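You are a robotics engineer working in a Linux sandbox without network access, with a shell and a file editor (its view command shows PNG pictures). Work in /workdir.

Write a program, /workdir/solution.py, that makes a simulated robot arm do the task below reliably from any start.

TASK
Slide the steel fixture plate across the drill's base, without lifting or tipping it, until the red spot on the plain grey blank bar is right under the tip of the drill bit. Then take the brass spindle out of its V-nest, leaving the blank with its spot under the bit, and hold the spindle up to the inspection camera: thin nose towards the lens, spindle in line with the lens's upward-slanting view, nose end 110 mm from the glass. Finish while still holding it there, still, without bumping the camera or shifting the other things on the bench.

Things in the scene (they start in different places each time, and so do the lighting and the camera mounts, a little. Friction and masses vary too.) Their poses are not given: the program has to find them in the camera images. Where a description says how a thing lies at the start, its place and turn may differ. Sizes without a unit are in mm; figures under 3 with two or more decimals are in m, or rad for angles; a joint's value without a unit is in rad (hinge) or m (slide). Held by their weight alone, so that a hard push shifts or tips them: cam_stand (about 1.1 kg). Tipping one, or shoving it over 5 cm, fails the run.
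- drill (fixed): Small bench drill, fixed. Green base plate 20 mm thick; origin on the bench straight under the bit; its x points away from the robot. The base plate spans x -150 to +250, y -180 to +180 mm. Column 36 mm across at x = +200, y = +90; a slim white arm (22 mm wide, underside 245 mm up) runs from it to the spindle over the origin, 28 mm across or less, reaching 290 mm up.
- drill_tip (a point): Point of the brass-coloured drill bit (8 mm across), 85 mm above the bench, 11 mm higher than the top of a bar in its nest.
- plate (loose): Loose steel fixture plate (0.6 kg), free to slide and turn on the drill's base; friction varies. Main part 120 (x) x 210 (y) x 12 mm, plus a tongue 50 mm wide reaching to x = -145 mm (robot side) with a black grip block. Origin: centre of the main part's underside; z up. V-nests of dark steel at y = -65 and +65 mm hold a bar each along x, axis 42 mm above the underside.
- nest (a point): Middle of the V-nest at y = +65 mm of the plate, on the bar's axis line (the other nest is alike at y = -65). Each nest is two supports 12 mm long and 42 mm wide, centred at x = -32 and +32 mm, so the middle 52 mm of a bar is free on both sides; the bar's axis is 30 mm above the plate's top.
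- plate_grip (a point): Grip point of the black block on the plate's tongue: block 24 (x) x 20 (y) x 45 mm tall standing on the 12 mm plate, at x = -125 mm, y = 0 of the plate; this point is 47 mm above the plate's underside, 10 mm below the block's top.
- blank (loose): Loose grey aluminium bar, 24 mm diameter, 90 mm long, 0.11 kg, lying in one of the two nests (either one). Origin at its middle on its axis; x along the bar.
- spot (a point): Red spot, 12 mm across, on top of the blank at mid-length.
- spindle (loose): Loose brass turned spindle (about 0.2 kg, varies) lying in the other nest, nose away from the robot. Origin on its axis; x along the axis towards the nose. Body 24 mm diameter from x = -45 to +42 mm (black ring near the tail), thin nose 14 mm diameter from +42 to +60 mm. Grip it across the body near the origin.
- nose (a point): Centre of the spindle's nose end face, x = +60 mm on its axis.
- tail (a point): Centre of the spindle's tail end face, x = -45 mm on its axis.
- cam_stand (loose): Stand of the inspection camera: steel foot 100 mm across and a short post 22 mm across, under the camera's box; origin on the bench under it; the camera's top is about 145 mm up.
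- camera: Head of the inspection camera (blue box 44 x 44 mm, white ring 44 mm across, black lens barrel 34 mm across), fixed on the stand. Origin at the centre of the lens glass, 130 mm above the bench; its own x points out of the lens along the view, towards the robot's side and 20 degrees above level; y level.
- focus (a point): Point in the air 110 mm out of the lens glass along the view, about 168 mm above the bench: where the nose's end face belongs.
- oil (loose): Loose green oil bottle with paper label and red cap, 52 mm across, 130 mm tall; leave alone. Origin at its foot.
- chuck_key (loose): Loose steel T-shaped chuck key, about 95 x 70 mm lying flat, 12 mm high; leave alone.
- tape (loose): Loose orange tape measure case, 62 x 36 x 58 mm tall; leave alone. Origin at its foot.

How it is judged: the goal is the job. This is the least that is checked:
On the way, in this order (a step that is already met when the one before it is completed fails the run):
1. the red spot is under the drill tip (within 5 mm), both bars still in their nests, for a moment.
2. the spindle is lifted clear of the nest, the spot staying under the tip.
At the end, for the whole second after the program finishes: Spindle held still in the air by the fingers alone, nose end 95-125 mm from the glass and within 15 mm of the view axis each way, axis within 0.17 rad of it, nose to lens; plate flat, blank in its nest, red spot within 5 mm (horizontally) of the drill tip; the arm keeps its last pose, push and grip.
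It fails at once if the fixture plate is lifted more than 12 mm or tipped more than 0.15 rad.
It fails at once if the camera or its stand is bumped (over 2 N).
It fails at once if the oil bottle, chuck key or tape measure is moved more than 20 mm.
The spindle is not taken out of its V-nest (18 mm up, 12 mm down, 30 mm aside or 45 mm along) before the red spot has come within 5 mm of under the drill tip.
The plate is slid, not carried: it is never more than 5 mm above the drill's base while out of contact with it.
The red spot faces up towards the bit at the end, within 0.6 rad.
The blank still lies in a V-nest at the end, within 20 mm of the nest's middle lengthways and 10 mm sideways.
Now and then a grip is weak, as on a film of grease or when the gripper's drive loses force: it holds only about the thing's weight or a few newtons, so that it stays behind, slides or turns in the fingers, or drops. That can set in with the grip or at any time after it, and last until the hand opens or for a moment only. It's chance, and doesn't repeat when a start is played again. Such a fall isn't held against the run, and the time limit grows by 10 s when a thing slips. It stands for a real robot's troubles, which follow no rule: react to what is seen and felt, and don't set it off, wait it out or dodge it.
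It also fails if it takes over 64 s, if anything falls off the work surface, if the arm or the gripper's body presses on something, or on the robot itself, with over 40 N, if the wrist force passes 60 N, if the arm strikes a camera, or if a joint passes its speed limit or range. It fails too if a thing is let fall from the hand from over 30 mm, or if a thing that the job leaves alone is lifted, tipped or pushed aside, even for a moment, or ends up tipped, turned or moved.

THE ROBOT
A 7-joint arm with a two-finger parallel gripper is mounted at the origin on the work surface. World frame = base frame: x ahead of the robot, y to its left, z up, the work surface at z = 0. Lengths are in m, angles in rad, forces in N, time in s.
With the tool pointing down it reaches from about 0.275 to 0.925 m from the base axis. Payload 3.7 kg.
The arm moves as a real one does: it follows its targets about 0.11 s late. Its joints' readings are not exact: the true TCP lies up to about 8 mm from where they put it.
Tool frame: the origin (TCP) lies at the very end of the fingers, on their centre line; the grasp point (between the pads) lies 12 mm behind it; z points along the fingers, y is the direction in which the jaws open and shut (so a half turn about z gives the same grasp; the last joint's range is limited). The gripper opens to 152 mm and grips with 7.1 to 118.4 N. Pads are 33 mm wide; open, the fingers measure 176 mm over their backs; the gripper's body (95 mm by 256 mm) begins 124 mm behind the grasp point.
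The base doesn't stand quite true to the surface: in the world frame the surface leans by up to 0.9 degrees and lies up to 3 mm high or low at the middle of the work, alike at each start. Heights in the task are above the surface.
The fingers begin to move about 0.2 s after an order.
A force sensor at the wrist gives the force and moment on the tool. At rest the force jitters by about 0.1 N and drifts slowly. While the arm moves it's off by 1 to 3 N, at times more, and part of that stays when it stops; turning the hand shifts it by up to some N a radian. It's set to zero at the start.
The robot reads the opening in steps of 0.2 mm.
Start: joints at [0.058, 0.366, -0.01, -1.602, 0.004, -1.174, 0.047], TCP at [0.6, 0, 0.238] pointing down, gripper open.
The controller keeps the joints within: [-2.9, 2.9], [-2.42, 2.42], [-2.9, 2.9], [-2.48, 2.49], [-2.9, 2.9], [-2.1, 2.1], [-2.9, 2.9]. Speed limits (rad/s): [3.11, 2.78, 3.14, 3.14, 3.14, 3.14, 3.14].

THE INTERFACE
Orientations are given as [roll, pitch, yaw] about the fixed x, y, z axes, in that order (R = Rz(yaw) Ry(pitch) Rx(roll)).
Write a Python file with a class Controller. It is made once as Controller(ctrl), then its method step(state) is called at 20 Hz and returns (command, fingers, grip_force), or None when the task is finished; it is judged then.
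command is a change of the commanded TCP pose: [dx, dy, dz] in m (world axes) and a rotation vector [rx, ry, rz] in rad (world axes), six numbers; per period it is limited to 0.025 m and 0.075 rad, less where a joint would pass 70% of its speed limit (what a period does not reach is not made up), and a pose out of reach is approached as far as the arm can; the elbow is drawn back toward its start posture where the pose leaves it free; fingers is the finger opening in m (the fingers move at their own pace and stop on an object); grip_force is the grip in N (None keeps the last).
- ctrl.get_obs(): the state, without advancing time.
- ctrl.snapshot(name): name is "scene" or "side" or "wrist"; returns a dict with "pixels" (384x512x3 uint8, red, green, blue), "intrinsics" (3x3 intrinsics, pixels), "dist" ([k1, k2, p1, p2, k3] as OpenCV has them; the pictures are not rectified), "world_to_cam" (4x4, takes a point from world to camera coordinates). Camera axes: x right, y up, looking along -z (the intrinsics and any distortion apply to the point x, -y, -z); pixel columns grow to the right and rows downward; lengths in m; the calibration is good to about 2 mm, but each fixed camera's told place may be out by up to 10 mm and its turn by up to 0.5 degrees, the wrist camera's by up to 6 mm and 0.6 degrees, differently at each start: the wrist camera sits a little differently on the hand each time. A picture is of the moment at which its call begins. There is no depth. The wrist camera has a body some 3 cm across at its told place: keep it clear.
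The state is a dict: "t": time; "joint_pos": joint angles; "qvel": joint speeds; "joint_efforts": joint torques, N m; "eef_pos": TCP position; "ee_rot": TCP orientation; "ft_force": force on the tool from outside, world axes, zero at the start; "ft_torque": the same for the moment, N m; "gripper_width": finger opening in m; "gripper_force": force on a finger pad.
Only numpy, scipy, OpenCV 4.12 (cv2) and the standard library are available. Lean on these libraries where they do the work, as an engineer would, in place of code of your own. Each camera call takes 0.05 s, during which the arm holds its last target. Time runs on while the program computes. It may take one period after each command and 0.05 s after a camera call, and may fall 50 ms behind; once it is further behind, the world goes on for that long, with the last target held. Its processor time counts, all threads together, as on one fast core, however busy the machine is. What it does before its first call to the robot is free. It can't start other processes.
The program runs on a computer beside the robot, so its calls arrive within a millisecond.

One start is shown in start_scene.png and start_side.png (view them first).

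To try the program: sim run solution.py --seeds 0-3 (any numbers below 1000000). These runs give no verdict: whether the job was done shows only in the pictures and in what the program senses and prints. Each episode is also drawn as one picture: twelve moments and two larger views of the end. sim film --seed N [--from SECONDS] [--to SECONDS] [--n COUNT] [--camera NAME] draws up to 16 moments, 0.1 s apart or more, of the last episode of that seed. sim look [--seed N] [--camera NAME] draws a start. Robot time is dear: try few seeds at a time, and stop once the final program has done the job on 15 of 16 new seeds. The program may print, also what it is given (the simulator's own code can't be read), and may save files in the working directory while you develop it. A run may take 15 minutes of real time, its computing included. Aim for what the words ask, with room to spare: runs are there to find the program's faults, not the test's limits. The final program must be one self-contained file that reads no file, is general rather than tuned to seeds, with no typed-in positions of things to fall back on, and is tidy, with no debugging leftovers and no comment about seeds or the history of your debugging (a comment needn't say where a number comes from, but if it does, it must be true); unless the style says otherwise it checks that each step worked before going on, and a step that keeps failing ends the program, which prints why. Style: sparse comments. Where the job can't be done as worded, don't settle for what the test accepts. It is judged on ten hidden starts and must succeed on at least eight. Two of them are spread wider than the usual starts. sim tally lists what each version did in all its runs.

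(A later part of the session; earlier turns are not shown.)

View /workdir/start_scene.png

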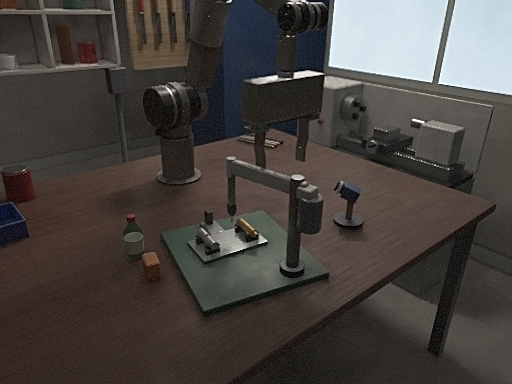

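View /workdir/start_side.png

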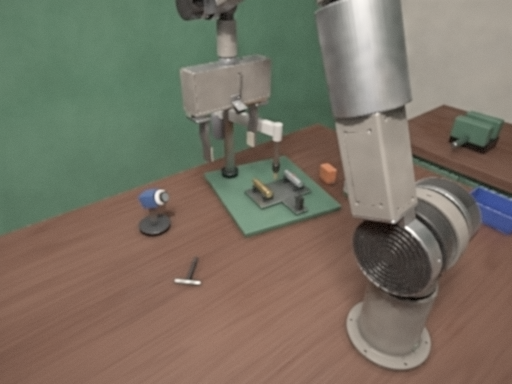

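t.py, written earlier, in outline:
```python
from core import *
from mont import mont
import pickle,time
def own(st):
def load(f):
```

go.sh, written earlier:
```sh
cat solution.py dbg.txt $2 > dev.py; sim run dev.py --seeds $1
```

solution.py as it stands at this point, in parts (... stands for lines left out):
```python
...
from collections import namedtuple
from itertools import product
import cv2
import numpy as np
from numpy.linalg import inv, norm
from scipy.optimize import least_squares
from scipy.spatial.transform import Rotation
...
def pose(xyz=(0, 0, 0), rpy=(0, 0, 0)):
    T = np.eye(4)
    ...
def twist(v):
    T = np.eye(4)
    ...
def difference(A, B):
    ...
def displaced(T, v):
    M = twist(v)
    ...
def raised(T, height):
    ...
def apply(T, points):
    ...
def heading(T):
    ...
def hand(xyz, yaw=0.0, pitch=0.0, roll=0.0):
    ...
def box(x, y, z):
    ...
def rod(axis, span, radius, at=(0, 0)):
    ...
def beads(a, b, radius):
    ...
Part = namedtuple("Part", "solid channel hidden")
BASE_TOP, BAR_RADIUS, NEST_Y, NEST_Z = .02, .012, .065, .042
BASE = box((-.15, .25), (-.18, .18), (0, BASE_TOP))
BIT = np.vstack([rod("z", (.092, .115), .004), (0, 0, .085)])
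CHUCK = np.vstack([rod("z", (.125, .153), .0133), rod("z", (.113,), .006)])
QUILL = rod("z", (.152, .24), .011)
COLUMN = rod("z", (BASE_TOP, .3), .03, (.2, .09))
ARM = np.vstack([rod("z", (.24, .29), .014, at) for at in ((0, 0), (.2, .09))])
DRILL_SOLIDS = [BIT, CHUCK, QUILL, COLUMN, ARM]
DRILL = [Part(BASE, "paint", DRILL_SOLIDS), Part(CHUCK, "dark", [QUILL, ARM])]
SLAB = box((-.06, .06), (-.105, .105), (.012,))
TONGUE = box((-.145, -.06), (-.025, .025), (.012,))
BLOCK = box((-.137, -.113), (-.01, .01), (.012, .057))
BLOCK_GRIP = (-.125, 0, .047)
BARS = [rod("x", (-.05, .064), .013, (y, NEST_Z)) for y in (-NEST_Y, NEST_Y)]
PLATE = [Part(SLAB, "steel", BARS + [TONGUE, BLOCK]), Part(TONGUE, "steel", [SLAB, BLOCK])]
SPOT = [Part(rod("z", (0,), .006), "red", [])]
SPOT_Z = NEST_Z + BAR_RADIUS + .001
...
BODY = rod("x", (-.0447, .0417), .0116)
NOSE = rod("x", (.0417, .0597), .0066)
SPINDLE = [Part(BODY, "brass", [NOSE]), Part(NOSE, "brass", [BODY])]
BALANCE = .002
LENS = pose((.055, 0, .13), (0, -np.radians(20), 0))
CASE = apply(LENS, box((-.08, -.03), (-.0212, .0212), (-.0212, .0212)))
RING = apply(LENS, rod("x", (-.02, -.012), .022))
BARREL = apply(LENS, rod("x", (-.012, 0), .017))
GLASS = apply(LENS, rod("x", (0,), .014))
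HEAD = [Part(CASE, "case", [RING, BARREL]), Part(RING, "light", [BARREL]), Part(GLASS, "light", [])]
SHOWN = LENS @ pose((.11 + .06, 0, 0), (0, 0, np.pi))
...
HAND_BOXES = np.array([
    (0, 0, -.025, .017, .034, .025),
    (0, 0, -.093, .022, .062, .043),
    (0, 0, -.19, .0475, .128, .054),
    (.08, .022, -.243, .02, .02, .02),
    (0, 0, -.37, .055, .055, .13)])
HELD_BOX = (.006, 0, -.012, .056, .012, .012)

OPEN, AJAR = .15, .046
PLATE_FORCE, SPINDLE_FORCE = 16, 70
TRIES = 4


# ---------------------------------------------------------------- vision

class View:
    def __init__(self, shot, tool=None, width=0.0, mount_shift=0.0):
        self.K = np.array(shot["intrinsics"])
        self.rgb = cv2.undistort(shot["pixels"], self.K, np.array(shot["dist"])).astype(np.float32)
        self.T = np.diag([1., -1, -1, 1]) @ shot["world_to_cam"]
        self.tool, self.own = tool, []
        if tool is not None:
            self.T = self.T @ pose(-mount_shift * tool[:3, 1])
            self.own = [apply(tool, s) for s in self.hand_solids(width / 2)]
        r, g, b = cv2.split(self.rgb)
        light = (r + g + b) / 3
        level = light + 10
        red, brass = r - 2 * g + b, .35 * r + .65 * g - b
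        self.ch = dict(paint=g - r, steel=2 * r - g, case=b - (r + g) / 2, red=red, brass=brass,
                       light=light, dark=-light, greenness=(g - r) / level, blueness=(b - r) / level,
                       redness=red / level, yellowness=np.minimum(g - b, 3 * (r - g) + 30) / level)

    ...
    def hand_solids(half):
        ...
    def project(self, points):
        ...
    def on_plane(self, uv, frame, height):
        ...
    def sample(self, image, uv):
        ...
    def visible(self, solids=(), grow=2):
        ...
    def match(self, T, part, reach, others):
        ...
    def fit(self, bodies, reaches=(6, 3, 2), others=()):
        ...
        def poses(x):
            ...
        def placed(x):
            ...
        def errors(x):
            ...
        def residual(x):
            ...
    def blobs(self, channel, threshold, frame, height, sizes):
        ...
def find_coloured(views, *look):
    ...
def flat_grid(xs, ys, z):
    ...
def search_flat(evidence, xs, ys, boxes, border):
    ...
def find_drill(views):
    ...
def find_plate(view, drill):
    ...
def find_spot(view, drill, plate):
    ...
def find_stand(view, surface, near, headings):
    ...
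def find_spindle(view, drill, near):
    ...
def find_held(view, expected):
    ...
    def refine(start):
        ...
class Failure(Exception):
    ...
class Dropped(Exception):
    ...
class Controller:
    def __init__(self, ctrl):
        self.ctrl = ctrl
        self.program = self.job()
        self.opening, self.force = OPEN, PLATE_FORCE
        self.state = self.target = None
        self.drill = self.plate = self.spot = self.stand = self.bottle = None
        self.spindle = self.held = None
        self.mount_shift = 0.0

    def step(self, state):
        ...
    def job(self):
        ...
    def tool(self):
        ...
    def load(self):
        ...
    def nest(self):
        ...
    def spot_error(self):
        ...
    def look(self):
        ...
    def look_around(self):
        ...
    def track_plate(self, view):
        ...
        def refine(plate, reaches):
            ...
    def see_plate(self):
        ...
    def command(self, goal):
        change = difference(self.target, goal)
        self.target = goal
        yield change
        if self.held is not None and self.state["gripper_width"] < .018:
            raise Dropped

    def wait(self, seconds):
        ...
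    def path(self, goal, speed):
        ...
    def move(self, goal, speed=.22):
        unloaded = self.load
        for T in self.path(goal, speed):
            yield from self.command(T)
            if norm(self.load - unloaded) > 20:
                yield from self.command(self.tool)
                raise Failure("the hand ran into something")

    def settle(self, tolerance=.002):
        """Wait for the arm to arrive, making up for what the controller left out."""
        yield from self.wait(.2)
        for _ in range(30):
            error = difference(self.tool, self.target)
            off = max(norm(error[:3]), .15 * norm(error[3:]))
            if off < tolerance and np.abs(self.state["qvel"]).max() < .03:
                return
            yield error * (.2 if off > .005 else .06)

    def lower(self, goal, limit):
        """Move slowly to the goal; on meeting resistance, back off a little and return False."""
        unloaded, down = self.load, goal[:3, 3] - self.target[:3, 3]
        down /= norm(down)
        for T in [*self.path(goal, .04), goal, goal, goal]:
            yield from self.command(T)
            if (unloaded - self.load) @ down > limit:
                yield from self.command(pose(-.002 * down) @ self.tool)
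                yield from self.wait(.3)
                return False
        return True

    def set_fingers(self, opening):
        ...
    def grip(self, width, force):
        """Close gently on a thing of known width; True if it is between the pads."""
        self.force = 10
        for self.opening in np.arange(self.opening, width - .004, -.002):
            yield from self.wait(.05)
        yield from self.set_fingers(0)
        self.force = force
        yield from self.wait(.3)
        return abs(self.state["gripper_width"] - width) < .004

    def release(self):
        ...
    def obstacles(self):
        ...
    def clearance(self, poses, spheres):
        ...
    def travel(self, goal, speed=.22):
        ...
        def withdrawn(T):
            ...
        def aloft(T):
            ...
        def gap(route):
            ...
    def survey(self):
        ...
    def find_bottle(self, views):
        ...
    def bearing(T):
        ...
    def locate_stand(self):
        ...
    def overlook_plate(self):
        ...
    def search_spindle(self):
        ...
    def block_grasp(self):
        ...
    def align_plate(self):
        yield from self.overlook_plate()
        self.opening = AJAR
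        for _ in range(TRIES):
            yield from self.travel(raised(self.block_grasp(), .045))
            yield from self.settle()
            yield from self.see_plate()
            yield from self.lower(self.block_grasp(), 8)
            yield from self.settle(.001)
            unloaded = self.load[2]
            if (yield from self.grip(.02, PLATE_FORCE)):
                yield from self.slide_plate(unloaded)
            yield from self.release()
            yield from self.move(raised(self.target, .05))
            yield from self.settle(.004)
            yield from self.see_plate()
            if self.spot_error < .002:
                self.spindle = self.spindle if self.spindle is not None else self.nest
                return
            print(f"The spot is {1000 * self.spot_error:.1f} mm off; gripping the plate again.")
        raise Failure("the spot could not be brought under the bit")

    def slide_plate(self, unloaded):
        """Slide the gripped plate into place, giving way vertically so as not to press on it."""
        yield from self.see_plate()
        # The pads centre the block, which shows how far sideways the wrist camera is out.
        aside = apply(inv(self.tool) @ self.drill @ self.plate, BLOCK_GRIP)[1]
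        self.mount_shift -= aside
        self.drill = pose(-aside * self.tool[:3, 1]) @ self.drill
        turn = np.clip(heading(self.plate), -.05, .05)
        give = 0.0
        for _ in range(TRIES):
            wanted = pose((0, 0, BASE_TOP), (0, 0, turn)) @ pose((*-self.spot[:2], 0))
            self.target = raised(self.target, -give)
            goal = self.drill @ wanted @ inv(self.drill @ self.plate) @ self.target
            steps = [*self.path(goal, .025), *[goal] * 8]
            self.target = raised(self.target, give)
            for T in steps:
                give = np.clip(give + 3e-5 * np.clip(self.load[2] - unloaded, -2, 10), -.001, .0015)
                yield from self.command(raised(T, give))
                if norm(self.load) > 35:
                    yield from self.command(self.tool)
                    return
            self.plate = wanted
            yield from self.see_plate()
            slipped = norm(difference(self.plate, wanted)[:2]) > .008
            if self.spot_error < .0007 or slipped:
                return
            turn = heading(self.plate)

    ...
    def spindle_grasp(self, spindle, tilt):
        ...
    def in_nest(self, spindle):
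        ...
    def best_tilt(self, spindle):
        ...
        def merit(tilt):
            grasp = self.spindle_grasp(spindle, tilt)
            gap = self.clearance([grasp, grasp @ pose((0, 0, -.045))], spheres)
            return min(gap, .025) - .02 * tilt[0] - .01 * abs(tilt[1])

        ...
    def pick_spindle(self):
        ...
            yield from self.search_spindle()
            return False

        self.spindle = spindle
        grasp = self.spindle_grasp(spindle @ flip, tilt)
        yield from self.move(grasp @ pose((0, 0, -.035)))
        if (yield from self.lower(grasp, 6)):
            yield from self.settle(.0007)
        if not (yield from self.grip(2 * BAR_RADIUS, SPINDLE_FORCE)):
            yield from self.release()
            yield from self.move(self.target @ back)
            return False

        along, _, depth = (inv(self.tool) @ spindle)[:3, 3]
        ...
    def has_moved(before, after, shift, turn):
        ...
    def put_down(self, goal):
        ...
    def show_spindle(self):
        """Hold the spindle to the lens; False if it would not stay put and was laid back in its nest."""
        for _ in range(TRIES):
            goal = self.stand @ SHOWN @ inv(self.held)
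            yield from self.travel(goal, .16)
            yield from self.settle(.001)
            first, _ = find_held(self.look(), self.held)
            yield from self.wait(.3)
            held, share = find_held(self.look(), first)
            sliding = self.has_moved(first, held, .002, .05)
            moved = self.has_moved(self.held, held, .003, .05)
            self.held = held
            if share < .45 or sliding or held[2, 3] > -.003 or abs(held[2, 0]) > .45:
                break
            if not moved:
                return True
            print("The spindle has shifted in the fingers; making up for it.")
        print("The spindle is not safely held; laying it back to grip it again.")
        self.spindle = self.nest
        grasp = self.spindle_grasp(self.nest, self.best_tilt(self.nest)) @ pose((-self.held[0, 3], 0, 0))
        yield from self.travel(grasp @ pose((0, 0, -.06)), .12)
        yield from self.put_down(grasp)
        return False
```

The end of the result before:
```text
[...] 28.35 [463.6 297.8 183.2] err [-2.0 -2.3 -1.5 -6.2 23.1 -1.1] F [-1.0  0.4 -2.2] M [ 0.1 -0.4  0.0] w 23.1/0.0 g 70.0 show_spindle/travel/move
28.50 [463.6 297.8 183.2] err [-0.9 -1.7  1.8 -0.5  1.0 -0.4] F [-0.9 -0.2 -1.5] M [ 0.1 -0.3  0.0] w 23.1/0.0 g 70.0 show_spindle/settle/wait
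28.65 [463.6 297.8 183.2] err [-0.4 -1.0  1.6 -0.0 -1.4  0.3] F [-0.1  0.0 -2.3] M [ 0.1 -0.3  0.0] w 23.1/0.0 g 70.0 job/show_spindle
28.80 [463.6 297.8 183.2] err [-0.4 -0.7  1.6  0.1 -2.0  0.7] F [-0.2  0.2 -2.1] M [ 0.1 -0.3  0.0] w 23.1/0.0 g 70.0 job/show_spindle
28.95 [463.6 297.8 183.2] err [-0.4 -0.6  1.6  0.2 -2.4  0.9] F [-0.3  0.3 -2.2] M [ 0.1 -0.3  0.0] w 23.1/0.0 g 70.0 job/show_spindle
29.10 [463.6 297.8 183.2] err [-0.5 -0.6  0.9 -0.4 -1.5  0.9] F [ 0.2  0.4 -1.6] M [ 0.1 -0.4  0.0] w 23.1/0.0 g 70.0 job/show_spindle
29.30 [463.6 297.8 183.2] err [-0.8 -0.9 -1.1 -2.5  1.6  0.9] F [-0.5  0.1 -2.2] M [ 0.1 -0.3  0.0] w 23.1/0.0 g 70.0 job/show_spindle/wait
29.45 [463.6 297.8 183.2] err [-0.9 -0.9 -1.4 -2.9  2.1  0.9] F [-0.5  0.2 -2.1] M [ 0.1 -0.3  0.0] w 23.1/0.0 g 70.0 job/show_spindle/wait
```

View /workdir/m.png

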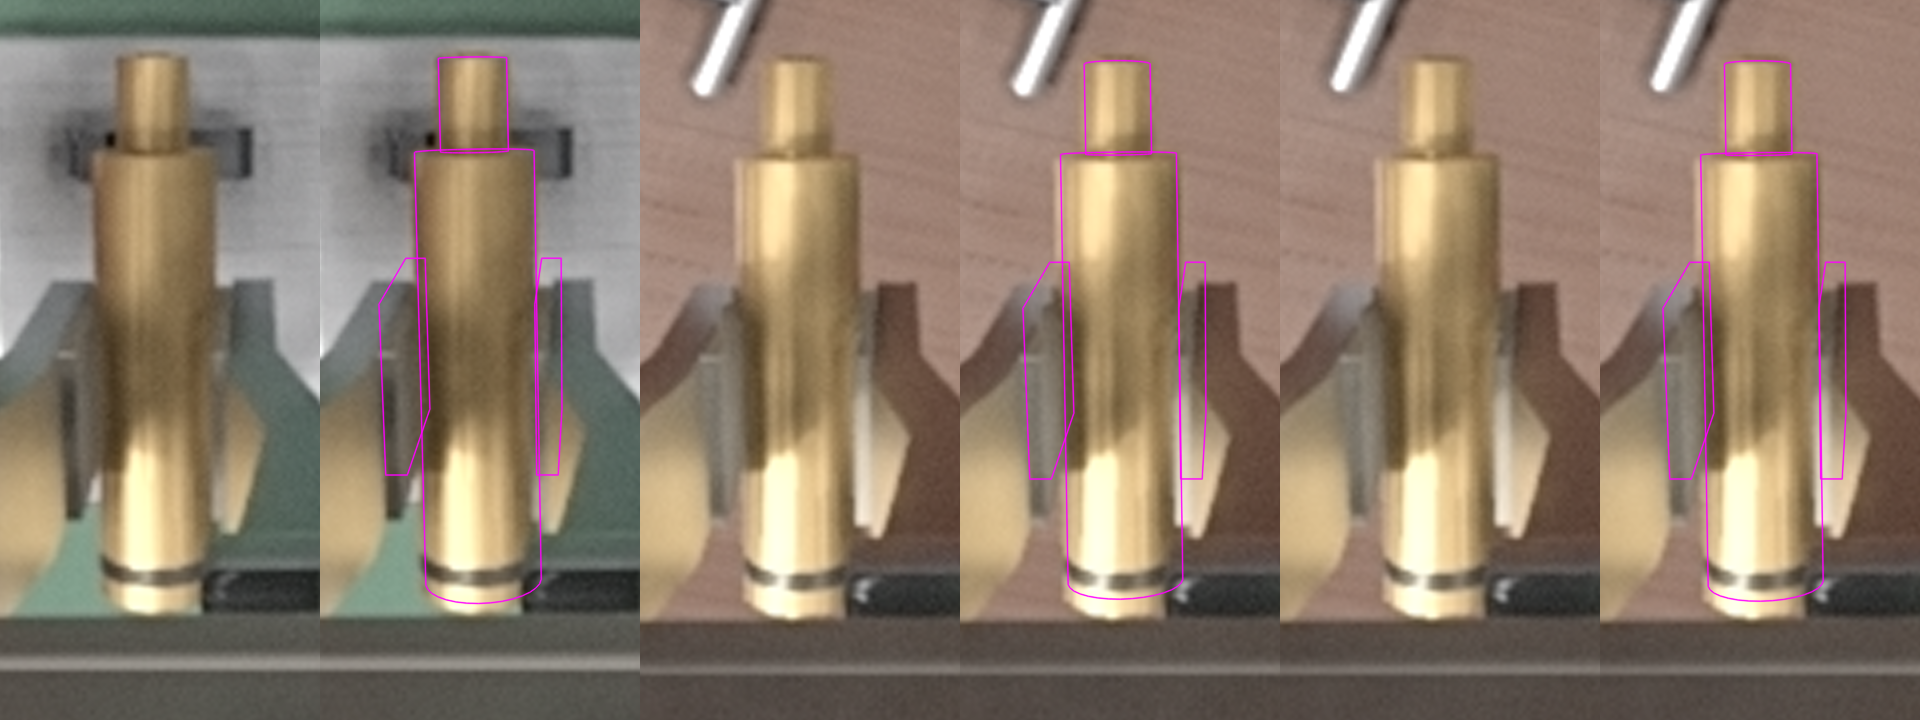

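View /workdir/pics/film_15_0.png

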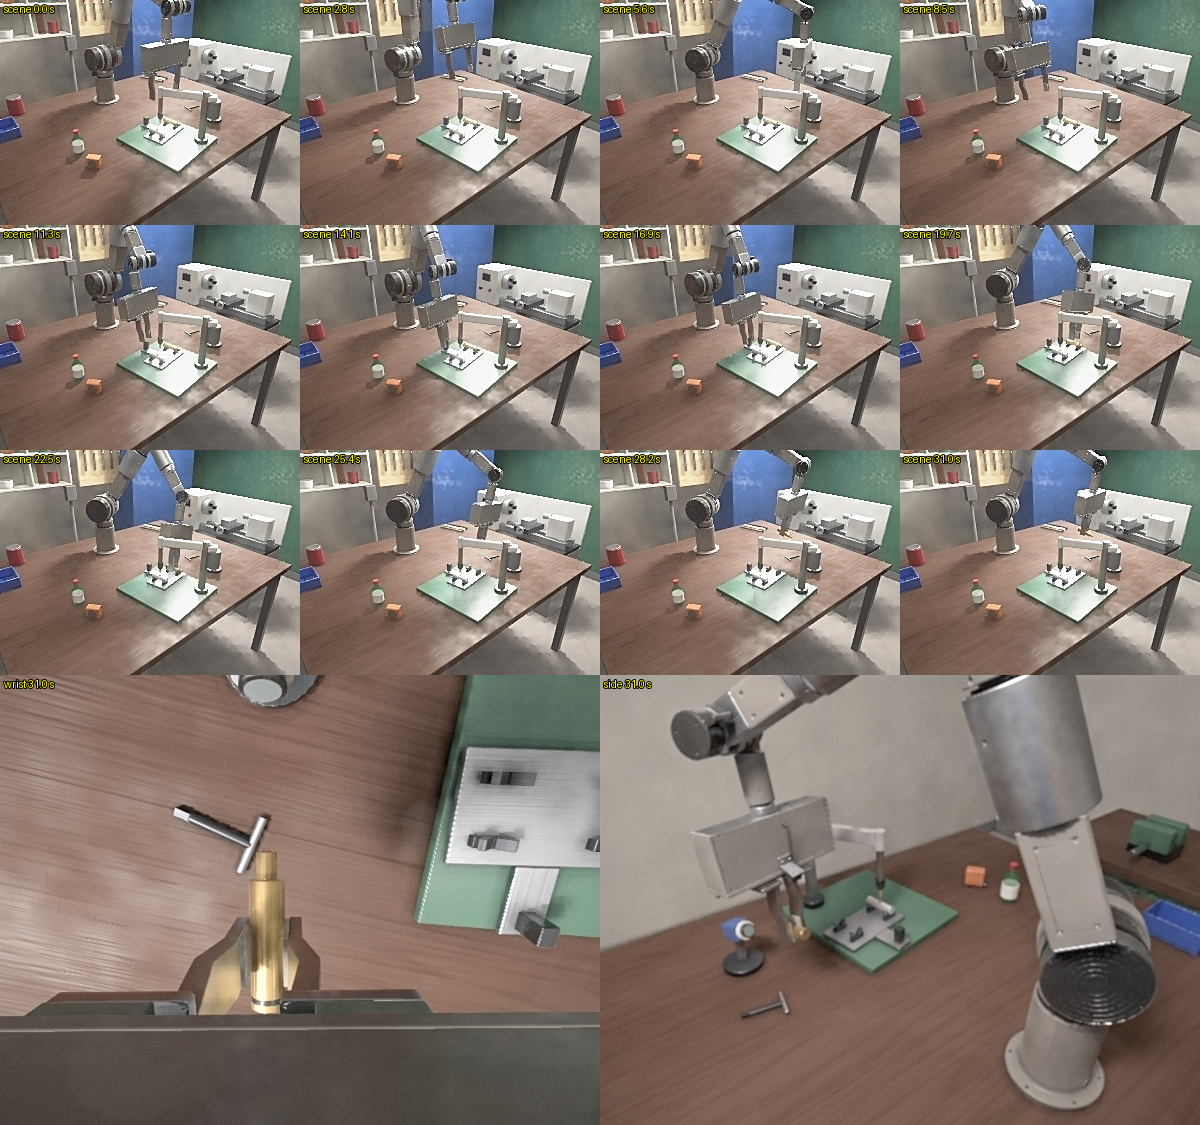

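```bash
cd /workdir; cat > t7.py <<'E'
from solution import *
from t import draw,mont
import pickle
np.set_printoptions(precision=1,suppress=True)
def load(f):
    return [View(sh,pose(st['eef_pos'],st['ee_rot']),st['gripper_width']) for n,st,sh in pickle.load(open(f,'rb')) if n=='wrist']
I=[]
for k in range(6):
    V=load(f'd/b{k}.pkl')
    for v in V:
        v.own=[];h=.076
        parts=[]
        for s in (-1,1):
            parts.append(Part(box((-.0165,.0165),(s*h,s*(h+.011)),(0,-.043)),'paint',[box((-.02,.02),(s*(h+.003),s*(h+.04)),(-.043,)),box((-.02,.02),(s*(h+.012),s*(h+.04)),(-.005,-.043))]))
        (T,q),=v.fit([(parts,v.tool@pose((-.005,0,0)),(.005,.005,.005,0,0,0))],(8,4,2))
        print(k,(inv(v.tool)@T)[:3,3]*1e3,round(q,2))
    for s,p in zip((-1,1),parts): I.append(draw(v,[apply(T,p.solid)],apply(T,(0,s*h,-.02)),(70,80),5))
mont(I,4)
E
python3 t7.py
```

View /workdir/m.png

```text
0 [-2.6  0.5 -4.2] 0.47
0 [-1.2  0.2 -3.7] 0.44
0 [-2.4  0.7 -4.5] 0.39
0 [-5.7 -2.6  2.8] 0.32
0 [-3.3  0.1 -3.1] 0.79
0 [-3.1  0.1 -3.3] 0.74
1 [-2.8 -5.   1.3] 0.08
1 [-4.2  0.4  0.4] 0.25
1 [-5.   6.2 -1.5] 0.02
1 [-3.9 -0.5 -2.4] 0.11
1 [-5.6  1.   3.5] 0.39
1 [-3.1  0.2  1.2] 0.5
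2 [ 0.9 -1.4 -3.4] 0.27
2 [-4.   1.7  0. ] 0.07
2 [-4.2  1.4  0. ] 0.03
2 [-5.  0. -0.] 0.0
2 [-1.6  0.1  1.9] 0.37
2 [ 0.9 -1.3 -4.1] 0.53
3 [-3.3 -2.4  1.6] 0.45
3 [-1.7  1.9 -0. ] 0.13
3 [-3.4  2.8  0. ] 0.08
3 [-1.6  2.  -0. ] 0.16
3 [-3.9 -3.1  2.8] 0.5
3 [-2.5 -2.3  0.6] 0.19
4 [-3.2 -4.8  3.8] 0.5
4 [-0.3 -2.  -3.1] 0.36
4 [-0.2 -2.   0. ] 0.13
4 [-0.5 -1.9 -4.1] 0.13
4 [-0.5 -1.4 -4.1] 0.45
4 [-0.1 -1.9 -3. ] 0.77
5 [-0.7 -2.4 -1.1] 0.65
5 [-0.5 -2.5 -2. ] 0.55
5 [-0.6 -2.6 -2. ] 0.47
5 [-0.6 -2.7 -2.3] 0.37
5 [-0.4 -2.7 -4.2] 0.56
5 [-0.5 -2.4 -1.8] 0.75
```

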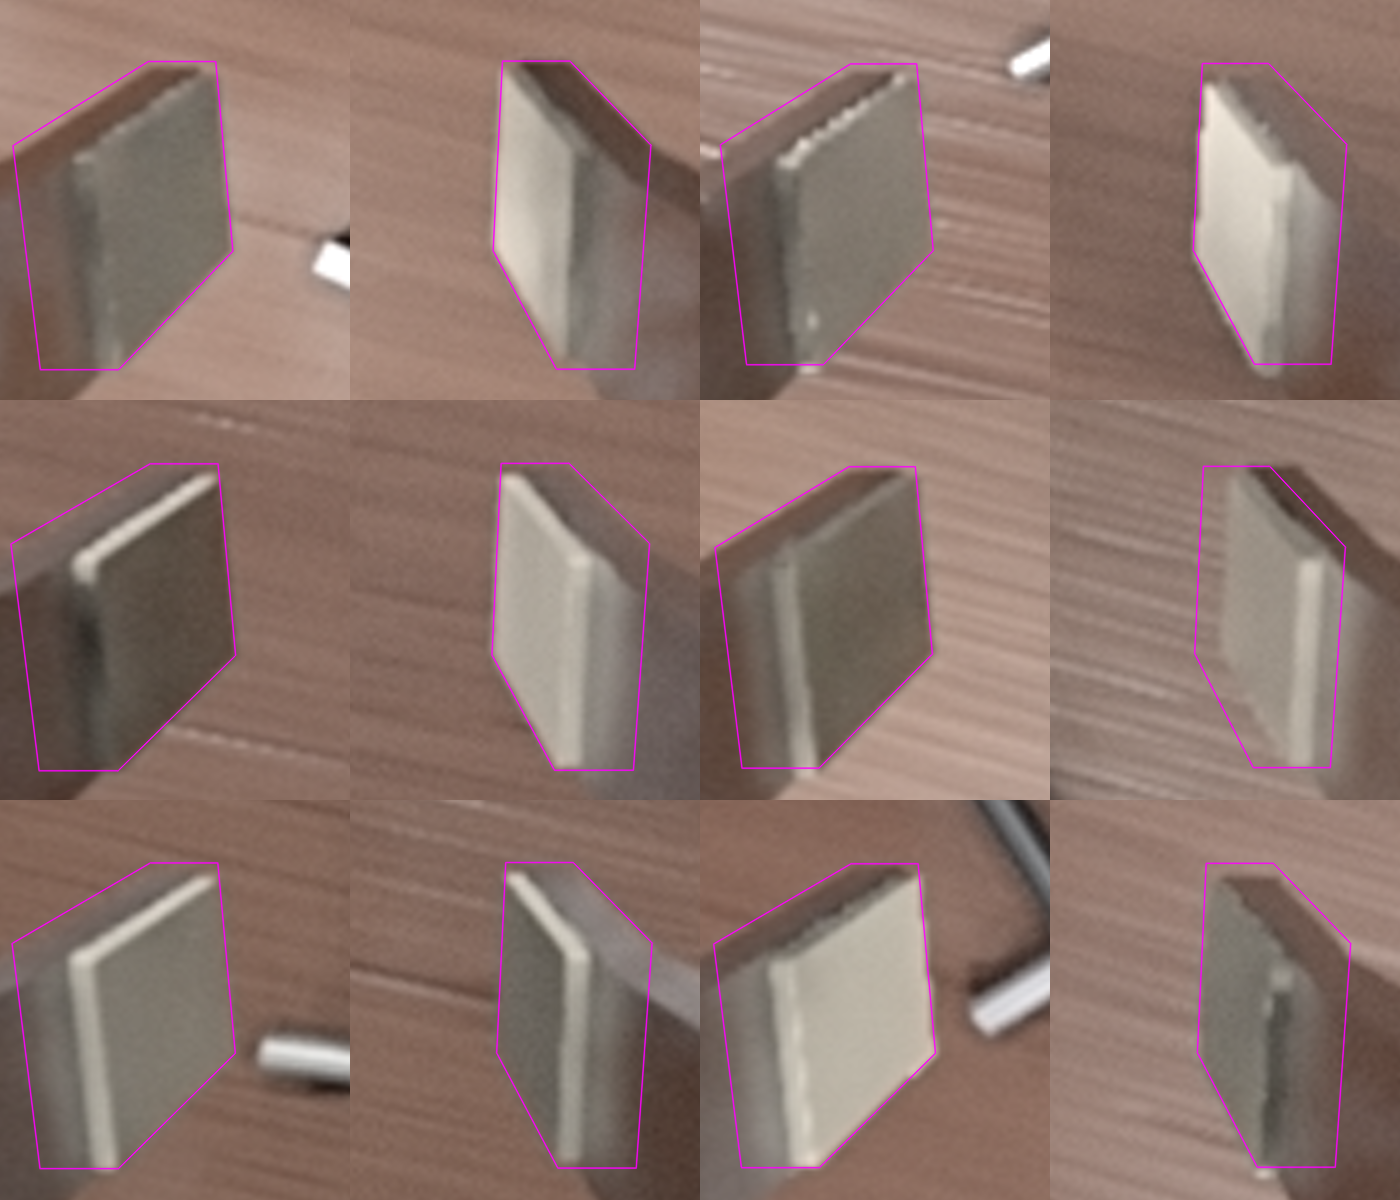

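```bash
cd /workdir; cat > t7.py <<'E'
from solution import *
from t import draw,mont
import pickle
np.set_printoptions(precision=1,suppress=True)
def load(f):
    return [View(sh,pose(st['eef_pos'],st['ee_rot']),st['gripper_width']) for n,st,sh in pickle.load(open(f,'rb')) if n=='wrist']
VV=[load(f'd/b{k}.pkl') for k in range(6)]
for W,Ln in ((.0145,.043),(.015,.046),(.0155,.043),(.016,.043),(.015,.04)):
  I=[];Q=[]
  for k,V in enumerate(VV):
    o=[]
    for v in V[-2:]:
        v.own=[];h=.076
        parts=[Part(box((-W,W),(s*h,s*(h+.003)),(0,-Ln)),'paint',[box((-.02,.02),(s*h,s*(h+.04)),(-Ln,))]) for s in(-1,1)]
        (T,q),=v.fit([(parts,v.tool,(.004,.004,.004,0,0,0))],(8,5,3,2))
        o+=[(inv(v.tool)@T)[:3,3]*1e3,round(q,2)];Q.append(q)
    if W==.015 and Ln>.045:
      print(*o)
      for s,p in zip((-1,1),parts): I.append(draw(v,[apply(T,p.solid)],apply(T,(0,s*h,-.02)),(70,80),5))
  print(W,Ln,np.mean(Q))
  if I: mont(I,4)
E
python3 t7.py
```

View /workdir/m.png

```text
0.0145 0.043 0.4757178180044201
[-4.5  0.1 -2.8] 0.71 [-3.5  0.  -3. ] 0.79
[-4.4 -0.4 -1.7] 0.31 [-4.7  0.1  1.3] 0.46
[  4.4  -3.6 -14. ] 0.38 [-0.4 -1.2 -3.7] 0.45
[-1.   1.2 -7.1] 0.39 [-0.3 -0.3 -3.9] 0.16
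[ 3.2 -4.1  2.6] 0.32 [-1.4 -1.9 -2.9] 0.74
[-1.7 -2.5 -3.2] 0.49 [-1.8 -2.3 -1.6] 0.7
0.015 0.046 0.49166264549759653
0.0155 0.043 0.5034677771307291
0.016 0.043 0.5073435384076749
0.015 0.04 0.49102004148480277
```

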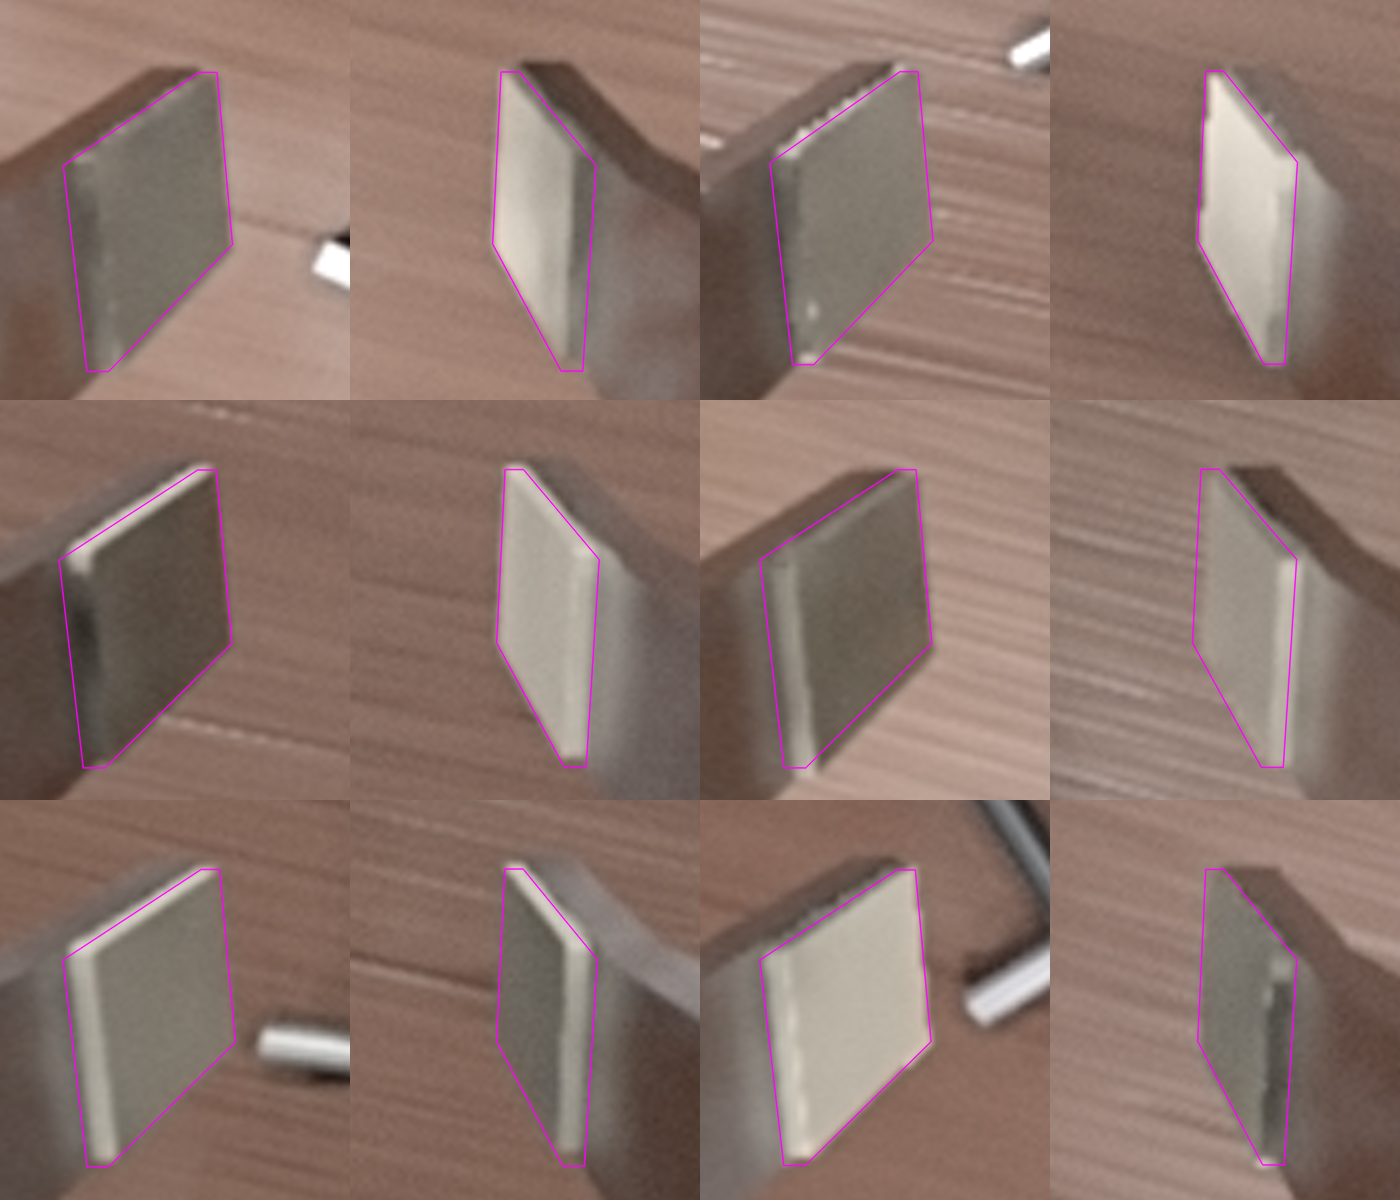

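```bash
cd /workdir; python3 - <<'E'
import pickle,numpy as np
np.set_printoptions(precision=1,suppress=True,linewidth=200,floatmode='fixed')
sh,log=pickle.load(open('d/r001.pkl','rb'))
for a,b in((20.5,23.6),(26,27.9),(12,13.4)):
  L=[l for l in log if a<=l[0]['t']<=b][::3]
  for st,T,w,o,f in L: print('%.2f'%st['t'],(st['joint_pos']-L[0][0]['joint_pos'])*1e3,(st['eef_pos']-T[:3,3])*1e3,w[-2:])
  print(L[0][0]['joint_pos'].round(2).tolist())
E
```

```text
20.50 [0.0 0.0 0.0 0.0 0.0 0.0 0.0] [-0.5  0.0  1.6] ['lower', 'command']
20.65 [-1.0  3.3 -0.8 -0.8 -0.0  5.0  0.0] [ 0.0 -0.6 -0.2] ['lower', 'command']
20.80 [-1.0  3.2 -1.4 -0.8 -0.0  5.5 -0.0] [ 0.3 -0.9 -0.1] ['wait', 'command']
20.95 [-1.0  3.2 -2.0 -0.8 -0.0  5.6  0.0] [ 0.3 -1.2  0.0] ['pick_spindle', 'settle']
21.10 [-1.0  3.2 -2.5 -0.8 -0.0  5.6 -0.0] [ 0.4 -1.5  0.1] ['pick_spindle', 'settle']
21.25 [-1.0  3.2 -2.8 -0.8 -0.0  5.8 -1.6] [ 0.5 -1.7  0.2] ['pick_spindle', 'settle']
21.40 [-1.0  3.2 -3.1 -0.8 -0.0  5.9 -2.5] [ 0.6 -1.8  0.2] ['pick_spindle', 'settle']
21.55 [-1.0  3.2 -3.3 -0.8  2.5  6.0 -3.0] [ 0.2 -1.6  0.0] ['pick_spindle', 'settle']
21.70 [-1.0  3.3 -3.7 -0.8  4.4  6.0 -3.3] [-0.1 -1.5 -0.1] ['pick_spindle', 'settle']
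21.85 [ 1.4  3.3 -4.1 -0.8  5.5  6.0 -3.7] [-0.4 -0.2 -0.1] ['wait', 'command']
22.00 [ 3.4  3.2 -4.4 -0.8  6.2  6.0 -4.1] [-0.7  0.8 -0.1] ['wait', 'command']
22.15 [ 4.3  3.2 -4.9 -0.8  6.8  6.0 -4.6] [-0.8  1.1 -0.1] ['wait', 'command']
22.30 [ 4.7  4.4 -5.4 -0.8  7.3  6.0 -5.0] [-1.1  1.0 -0.7] ['wait', 'command']
22.45 [ 5.0  4.9 -5.8 -0.8  7.8  6.8 -5.4] [-1.0  1.1 -0.9] ['wait', 'command']
22.60 [ 5.2  4.9 -6.2 -0.8  8.2  7.2 -5.7] [-0.9  1.1 -0.9] ['wait', 'command']
22.75 [ 5.3  4.9 -6.9 -0.8  8.2  7.2 -5.7] [-0.9  0.7 -0.7] ['wait', 'command']
22.90 [ 5.2  4.9 -6.9 -0.8  8.2  7.2 -6.4] [-0.9  0.7 -0.7] ['wait', 'command']
23.05 [ 5.2  4.9 -7.1 -0.8  9.2  7.3 -6.5] [-0.9  0.7 -0.7] ['wait', 'command']
23.20 [ 6.3  4.9 -7.9 -0.8 10.0  7.2 -7.2] [-1.2  0.9 -0.8] ['move', 'command']
23.35 [ 6.7  4.9 -8.0 -0.8 10.3  7.1 -7.7] [-1.2  1.1 -5.5] ['move', 'command']
23.50 [  6.8   4.5  -7.9   3.5  11.5   1.0 -10.9] [ -0.5   1.4 -10.4] ['move', 'command']
[0.61, 0.6, -0.27, -1.92, -0.3, -0.62, 0.42]
26.00 [0.0 0.0 0.0 0.0 0.0 0.0 0.0] [0.8 1.5 2.1] ['move', 'command']
26.15 [-3.2  0.8  2.6  2.3  2.6 -4.4  1.9] [0.2 1.9 2.6] ['wait', 'command']
26.30 [-5.1  3.8  3.8  2.3  2.6 -4.6  2.9] [0.1 1.4 0.9] ['show_spindle', 'settle']
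26.45 [-6.3  5.2  5.2  2.3  2.6 -4.6  3.6] [-0.0  1.5  0.0] ['show_spindle', 'settle']
26.60 [-7.1  5.4  6.3  2.3  2.6 -4.6  4.2] [-0.0  1.6 -0.1] ['show_spindle', 'settle']
26.75 [-7.9  5.4  7.3  2.3  2.6 -4.6  4.6] [-0.0  1.8 -0.2] ['show_spindle', 'settle']
26.90 [-8.6  5.4  8.2  2.3  2.6 -4.6  5.0] [-0.0  1.9 -0.2] ['show_spindle', 'settle']
27.05 [-9.3  5.4  9.0  2.3  2.6 -4.6  5.3] [ 0.0  2.0 -0.2] ['show_spindle', 'settle']
27.20 [-9.9  5.4  9.8  2.3  0.3 -4.6  5.6] [ 0.5  1.3 -0.2] ['show_spindle', 'settle']
27.35 [-10.5   5.4  10.4   2.3  -1.6  -4.6   5.9] [ 1.0  0.7 -0.2] ['show_spindle', 'settle']
27.50 [-11.1   5.4  11.2   1.9  -2.5  -4.6   6.2] [ 1.0  0.4 -0.3] ['show_spindle', 'settle']
27.70 [-11.7   5.4  12.0  -1.3  -3.0  -4.6   6.5] [-0.5 -0.7 -1.3] ['wait', 'command']
27.85 [-12.2   5.4  12.6  -1.8  -3.4  -4.6   6.8] [-0.7 -0.9 -1.5] ['wait', 'command']
[0.58, 0.47, 0.01, -1.6, 0.06, -1.27, 0.33]
12.00 [0.0 0.0 0.0 0.0 0.0 0.0 0.0] [-0.4 -0.3  0.5] ['lower', 'command']
12.15 [-0.9  0.9  1.1 -0.7  0.6  2.5 -0.8] [-0.1 -0.3 -0.1] ['lower', 'command']
12.30 [-1.0  0.9  1.4 -0.8  0.6  2.7 -0.8] [-0.1 -0.2 -0.1] ['wait', 'command']
12.45 [-1.3  0.9  1.8 -0.9  0.6  2.7 -0.8] [-0.1 -0.2 -0.2] ['wait', 'command']
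12.60 [-1.6  0.9  2.1 -1.0  0.6  2.7 -0.8] [-0.2 -0.1 -0.2] ['wait', 'command']
12.75 [-1.9  0.9  2.5 -1.1  0.6  2.8 -0.8] [-0.2 -0.1 -0.3] ['wait', 'command']
12.90 [-2.2  0.9  2.8 -1.2  0.6  2.8 -0.8] [-0.2 -0.1 -0.3] ['wait', 'command']
13.05 [-2.5  0.9  3.1 -1.3  0.6  2.9  0.2] [-0.2 -0.0 -0.3] ['wait', 'command']
13.20 [-2.7  0.9  3.4 -1.4  0.6  2.9  0.9] [-0.3  0.0 -0.4] ['wait', 'command']
13.35 [-2.9  0.9  3.7 -1.5  0.5  3.0  1.5] [-0.3  0.1 -0.4] ['wait', 'command']
[0.03, 0.36, -0.11, -2.19, 0.21, -0.41, -0.48]
```

```bash
cd /workdir; python3 - <<'E'
s=open('solution.py').read()
def rep(a,b):
    global s
    assert a in s,a
    s=s.replace(a,b)
rep("width=0.0, mount_shift=0.0)","width=0.0, mount_shift=(0, 0, 0))")
rep("pose(-mount_shift * tool[:3, 1])","pose(-tool[:3, :3] @ mount_shift)")
rep("self.mount_shift = 0.0","self.mount_shift = np.array(MOUNT_SHIFT)")
rep("self.mount_shift -= aside","self.mount_shift[1] -= aside")
rep("OPEN, AJAR =","# Mean offset of the wrist camera from its told place, judged by where the pads appear.\nMOUNT_SHIFT = (.0025, 0, .002)\nOPEN, AJAR =")
a=s.index("    def settle("); b=s.index("    def lower(")
s=s[:a]+'''    def trim(self):
        """One period of steering out what sticking joints and speed limits have left over."""
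        error = difference(self.tool, self.target)
        yield .17 * error
        self.check_hold()
        return max(norm(error[:3]), .15 * norm(error[3:]))

    def settle(self, tolerance=.002):
        yield from self.wait(.25)
        for _ in range(25):
            off = yield from self.trim()
            if off < tolerance and np.abs(self.state["qvel"]).max() < .03:
                return

'''+s[b:]
rep('''        yield change
        if self.held''','''        yield change
        self.check_hold()

    def check_hold(self):
        if self.held''')
rep('''        for self.opening in np.arange(self.opening, width - .004, -.002):
            yield from self.wait(.05)
        yield from self.set_fingers(0)
''','''        for _ in range(25):
            self.opening = max(self.opening - .002, 0)
            yield from self.trim()
            if self.state["gripper_width"] < width + .002:
                break
        self.opening = 0
        yield from self.wait(.15)
''')
rep("-.001, .0015)","-.0005, .001)")
rep("self.settle(.0007)","self.settle(.001)")
rep("moved = self.has_moved(self.held, held, .003, .05)\n            self.held = held","moved = False")
rep("return min(gap, .025)","return min(gap, .022)")
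open('solution.py','w').write(s)
d=open('dbg.txt').read().replace("ms=s.o.mount_shift","ms=s.o.mount_shift.copy()").replace("s.mount_shift*1000","s.mount_shift[1]*1000");open('dbg.txt','w').write(d)
E
sh go.sh 2; sh go.sh 4;  sh go.sh 5; sh go.sh 7
```

```text
seed 2: ran (28.27 s, 0.28 s of it while the program computed)
  peaks (forces smoothed over 0.04 s; joint_speed as a share of its limit): {'wrist_N': 23.56, 'joint_speed': 0.49}
  printed:
       stand [0.6996 0.2958 0.0002] -2.930 q 0.98
       stand [ 0.699   0.2961 -0.0009] -2.930 q 0.96
       9.7 plate True D [ 0.5783 -0.147  -0.0016] -0.39 P [0.0009 0.0152] -0.094 spot [ 8.9 80.2] seen ms 0.0
       11.2 plate True D [ 0.5784 -0.1457 -0.0016] -0.39 P [0.0008 0.0151] -0.094 spot [ 8.6 80.3] seen ms 0.0
       14.9 plate True D [ 0.5787 -0.1454 -0.0015] -0.39 P [0.0044 0.0144] -0.100 spot [13.3 79.4] seen ms 0.0
       18.8 plate True D [ 0.579  -0.1455 -0.0017] -0.39 P [-0.0059 -0.0654] -0.049 spot [-0.1  0.1] seen ms -0.2
       20.3 plate True D [ 0.5788 -0.1459 -0.0019] -0.38 P [-0.0064 -0.0672] -0.055 spot [-0.7 -1.6] seen ms -0.2
       tilt [0.  0.2] gap 0.017 bottle [-0.0213 -0.2909]
       22.7 plate True D [ 0.5774 -0.1438 -0.0028] -0.38 P [-0.0069 -0.0679] -0.057 spot [-1.3 -2.5] seen ms -0.2
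    Stopped: the hand ran into something
       end t 26.8 log 2 q4min -2.30 q6max -0.31
seed 2 drawn, picture: /workdir/pics/film_16_2.png
1 run
seed 4: stopped at 26.67 s: the force at the wrist passed 60 N (26.67 s, 0.28 s of it while the program computed)
  peaks (forces smoothed over 0.04 s; joint_speed as a share of its limit): {'wrist_N': 60.34, 'joint_speed': 0.41}
  printed:
       stand [ 0.691   0.2642 -0.0022] -2.961 q 0.98
       stand [ 0.6912  0.2642 -0.0023] -2.961 q 0.98
       9.7 plate True D [ 0.6264 -0.1655 -0.0043] -0.14 P [ 0.0029 -0.0068] -0.101 spot [ -1.9 -72.4] seen ms 0.0
       10.8 plate True D [ 0.6271 -0.1657 -0.004 ] -0.14 P [ 0.0027 -0.0071] -0.092 spot [ -1.4 -72.5] seen ms 0.0
       13.8 plate True D [ 0.6276 -0.1656 -0.0038] -0.15 P [ 0.0027 -0.0066] -0.093 spot [ -0.9 -72.6] seen ms 0.0
       16.9 plate True D [ 0.6274 -0.1673 -0.0037] -0.15 P [0.0026 0.0665] -0.047 spot [2.8 0.5] seen ms 1.9
       17.7 plate True D [ 0.6275 -0.1674 -0.0037] -0.15 P [-0.0002  0.0667] -0.046 spot [-0.2  0.6] seen ms 1.9
       19.2 plate True D [ 0.6271 -0.1673 -0.0036] -0.14 P [-0.0004  0.0656] -0.038 spot [-0.3  0.5] seen ms 1.9
       tilt [ 0.1 -0.3] gap 0.022 bottle [-0.1006 -0.2874]
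       21.0 plate True D [ 0.6262 -0.1693 -0.002 ] -0.15 P [-0.0011  0.0657] -0.041 spot [-1.2  0.1] seen ms 1.9
       held [-0.0038  0.0004 -0.0052] pitch 0.030 q 0.85 exp [-0.0042  0.     -0.0056] 0.100
       25.6 plate True D [ 0.6264 -0.1691 -0.0017] -0.15 P [-0.0018  0.0615] -0.045 spot [-2.2 -3.7] seen ms 1.9
seed 4 drawn, picture: /workdir/pics/film_17_4.png
1 run
seed 5: ran (72.63 s, 0.18 s of it while the program computed)
  peaks (forces smoothed over 0.04 s; joint_speed as a share of its limit): {'wrist_N': 49.76, 'joint_speed': 0.61}
  printed:
       stand [ 0.6734  0.3351 -0.0006] -2.720 q 0.98
       stand [ 0.6732  0.335  -0.0012] -2.721 q 0.98
       8.9 plate True D [ 0.589  -0.0102 -0.0029] -0.02 P [-0.0219 -0.0068] -0.136 spot [-34.2 -70.9] seen ms 0.0
       10.0 plate True D [ 0.5889 -0.0106 -0.0034] -0.01 P [-0.0223 -0.0068] -0.137 spot [-34.1 -71.1] seen ms 0.0
       13.6 plate True D [ 0.5888 -0.01   -0.0035] -0.01 P [-0.0226 -0.0076] -0.134 spot [-34.2 -72.2] seen ms 0.0
       16.8 plate True D [ 0.5886 -0.0094 -0.0034] -0.02 P [0.0031 0.0573] -0.071 spot [-4.5 -7.6] seen ms -0.6
       18.2 plate True D [ 0.5883 -0.0093 -0.0035] -0.01 P [0.0031 0.0574] -0.072 spot [-4.  -7.6] seen ms -0.6
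    The spot is 8.6 mm off; gripping the plate again.
       19.7 plate True D [ 0.5885 -0.0094 -0.0035] -0.02 P [0.0029 0.0573] -0.071 spot [-4.2 -7.6] seen ms -0.6
       22.9 plate True D [ 0.5885 -0.0093 -0.0033] -0.01 P [0.0056 0.0571] -0.076 spot [-1.8 -7.7] seen ms -0.6
       24.0 plate True D [ 0.5885 -0.0091 -0.0035] -0.01 P [0.0059 0.0647] -0.051 spot [-0.2 -0.3] seen ms -0.8
       25.4 plate True D [ 0.5884 -0.0091 -0.0034] -0.01 P [0.0057 0.0646] -0.051 spot [-0.  -0.8] seen ms -0.8
       tilt [ 0.2  -0.25] gap 0.017 bottle [-0.1183 -0.395 ]
       27.4 plate True D [ 0.5882 -0.0078 -0.0008] -0.01 P [0.005  0.0647] -0.056 spot [-0.7 -1.2] seen ms -0.8
       tilt [ 0.2  -0.25] gap 0.016 bottle [-0.118  -0.3963]
       32.9 plate True D [ 0.5883 -0.0079 -0.0009] -0.01 P [0.0034 0.0614] -0.056 spot [-2.6 -4. ] seen ms -0.8
       36.2 plate True D [ 0.5888 -0.0091 -0.003 ] -0.01 P [0.0046 0.0614] -0.053 spot [-1.2 -3.6] seen ms -0.8
       37.6 plate True D [ 0.5885 -0.0092 -0.0035] -0.02 P [0.0044 0.0618] -0.052 spot [-1.6 -3.5] seen ms -0.8
       41.3 plate True D [ 0.5887 -0.0091 -0.0033] -0.02 P [0.0059 0.0625] -0.055 spot [-0.1 -2.6] seen ms -0.8
       42.0 plate True D [ 0.5886 -0.009  -0.0031] -0.02 P [0.0072 0.0652] -0.054 spot [ 1.3 -0. ] seen ms -0.8
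       42.7 plate True D [ 0.5887 -0.009  -0.0032] -0.02 P [0.0074 0.0653] -0.054 spot [1.4 0. ] seen ms -0.8
       43.4 plate True D [ 0.5886 -0.0089 -0.003 ] -0.01 P [0.0056 0.0655] -0.053 spot [-0.4  0.2] seen ms -0.8
       44.9 plate True D [ 0.5885 -0.0091 -0.0033] -0.02 P [0.0051 0.0652] -0.051 spot [-0.8 -0.2] seen ms -0.8
       tilt [ 0.2  -0.25] gap 0.017 bottle [-0.1183 -0.395 ]
       47.4 plate True D [ 0.5881 -0.0079 -0.0009] -0.01 P [0.0044 0.0651] -0.056 spot [-1.5 -0.5] seen ms -0.8
       tilt [ 0.2  -0.25] gap 0.015 bottle [-0.1182 -0.3961]
       52.6 plate True D [ 0.5883 -0.0079 -0.0009] -0.01 P [0.0063 0.0661] -0.076 spot [-0.9  1.2] seen ms -0.8
       tilt [ 0.2  -0.25] gap 0.015 bottle [-0.1182 -0.3962]
       58.5 plate True D [ 0.5884 -0.0082 -0.0011] -0.01 P [0.0097 0.0682] -0.085 spot [2. 3.] seen ms -0.8
       61.9 plate True D [ 0.5891 -0.0091 -0.0024] -0.01 P [0.0104 0.0681] -0.080 spot [2.5 2.8] seen ms -0.8
       63.1 plate True D [ 0.5884 -0.0094 -0.0034] -0.02 P [0.0104 0.0683] -0.080 spot [2.5 3. ] seen ms -0.8
       66.3 plate True D [ 0.5885 -0.0091 -0.0031] -0.01 P [0.0103 0.0678] -0.084 spot [2.3 2.6] seen ms -0.8
       67.5 plate True D [ 0.5886 -0.0091 -0.0034] -0.02 P [0.0067 0.0661] -0.050 spot [1.  0.6] seen ms -0.8
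       68.2 plate True D [ 0.5887 -0.0091 -0.0034] -0.02 P [0.0056 0.0637] -0.051 spot [-0.2 -1.6] seen ms -0.8
       68.9 plate True D [ 0.5887 -0.0092 -0.0034] -0.02 P [0.0045 0.0668] -0.048 spot [-1.   1.4] seen ms -0.8
       69.7 plate True D [ 0.5886 -0.0089 -0.0032] -0.02 P [0.0065 0.0675] -0.050 spot [0.8 2.2] seen ms -0.8
       71.1 plate True D [ 0.5884 -0.0092 -0.0035] -0.02 P [0.0074 0.066 ] -0.049 spot [1.7 0.5] seen ms -0.8
    Stopped: the spindle could not be kept in the fingers
       end t 71.1 log 3 q4min -2.33 q6max -0.30
seed 5 drawn, picture: /workdir/pics/film_18_5.png
1 run
seed 7: stopped at 64.00 s: out of time (64.0 s, 0.65 s of it while the program computed)
  peaks (forces smoothed over 0.04 s; joint_speed as a share of its limit): {'wrist_N': 5.18, 'joint_speed': 0.41}
  printed:
       stand [0.6498 0.2918 0.0058] -2.744 q 0.93
       stand [0.6489 0.2917 0.0032] -2.740 q 0.95
       9.9 plate True D [ 0.5832 -0.1857  0.0007] -0.15 P [-0.0113  0.0209] 0.095 spot [-18.6  86.3] seen ms 0.0
       11.1 plate True D [ 0.5839 -0.1851  0.0006] -0.16 P [-0.0114  0.0208] 0.098 spot [-18.7  86.3] seen ms 0.0
       14.0 plate True D [ 0.5844 -0.1848  0.0006] -0.15 P [-0.0109  0.022 ] 0.093 spot [-18.3  87.4] seen ms 0.0
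       17.8 plate True D [ 0.5833 -0.1874  0.    ] -0.15 P [ 0.0056 -0.0632] 0.065 spot [0.6 2.4] seen ms 2.3
       18.6 plate True D [ 0.5833 -0.1876 -0.0002] -0.15 P [ 0.0051 -0.0658] 0.063 spot [ 0.1 -0.3] seen ms 2.3
       20.1 plate True D [ 0.5831 -0.1875  0.0003] -0.15 P [ 0.0048 -0.0663] 0.067 spot [-0.5 -0.7] seen ms 2.3
       tilt [0.   0.25] gap 0.019 bottle [-0.0429 -0.2744]
       22.1 plate True D [ 0.5806 -0.1865 -0.    ] -0.15 P [ 0.0052 -0.0667] 0.058 spot [-0.8 -1.1] seen ms 2.3
       held [-0.0013 -0.0004 -0.014 ] pitch 0.014 q 0.94 exp [-0.002   0.     -0.0157] 0.000
       26.4 plate True D [ 0.5805 -0.1867  0.0001] -0.15 P [ 0.0053 -0.0669] 0.061 spot [-0.7 -1. ] seen ms 2.3
       held [-0.0031 -0.0009  0.0037] pitch 0.055 q 0.60 exp [-0.0013 -0.0004 -0.014 ] 0.014
       held [-0.0038 -0.0009  0.0078] pitch 0.194 q 0.64 exp [-0.0031 -0.0009  0.0037] 0.055
    The spindle is not safely held; laying it back to grip it again.
       tilt [0.   0.25] gap 0.018 bottle [-0.0415 -0.2746]
       tilt [0.   0.25] gap 0.018 bottle [-0.0415 -0.2746]
       42.0 plate True D [ 0.5804 -0.1865 -0.0002] -0.15 P [ 0.0055 -0.0669] 0.058 spot [-0.6 -1.2] seen ms 2.3
       held [-0.0001 -0.0003 -0.0144] pitch 0.001 q 0.95 exp [-0.0016  0.     -0.0139] 0.000
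       46.6 plate True D [ 0.5803 -0.1868  0.0002] -0.15 P [ 0.0054 -0.0679] 0.056 spot [-0.5 -2.3] seen ms 2.3
       held [-0.001  -0.0012 -0.0001] pitch 0.053 q 0.70 exp [-0.0001 -0.0003 -0.0144] 0.001
       held [-0.0021 -0.0012  0.0042] pitch 0.232 q 0.68 exp [-0.001  -0.0012 -0.0001] 0.053
    The spindle is not safely held; laying it back to grip it again.
       tilt [0.  0.2] gap 0.018 bottle [-0.0418 -0.2744]
       tilt [0.  0.2] gap 0.018 bottle [-0.0418 -0.2744]
       62.2 plate True D [ 0.5808 -0.1874  0.0009] -0.15 P [ 0.0053 -0.0674] 0.056 spot [-0.6 -2.2] seen ms 2.3
seed 7 drawn, picture: /workdir/pics/film_19_7.png
1 run
```

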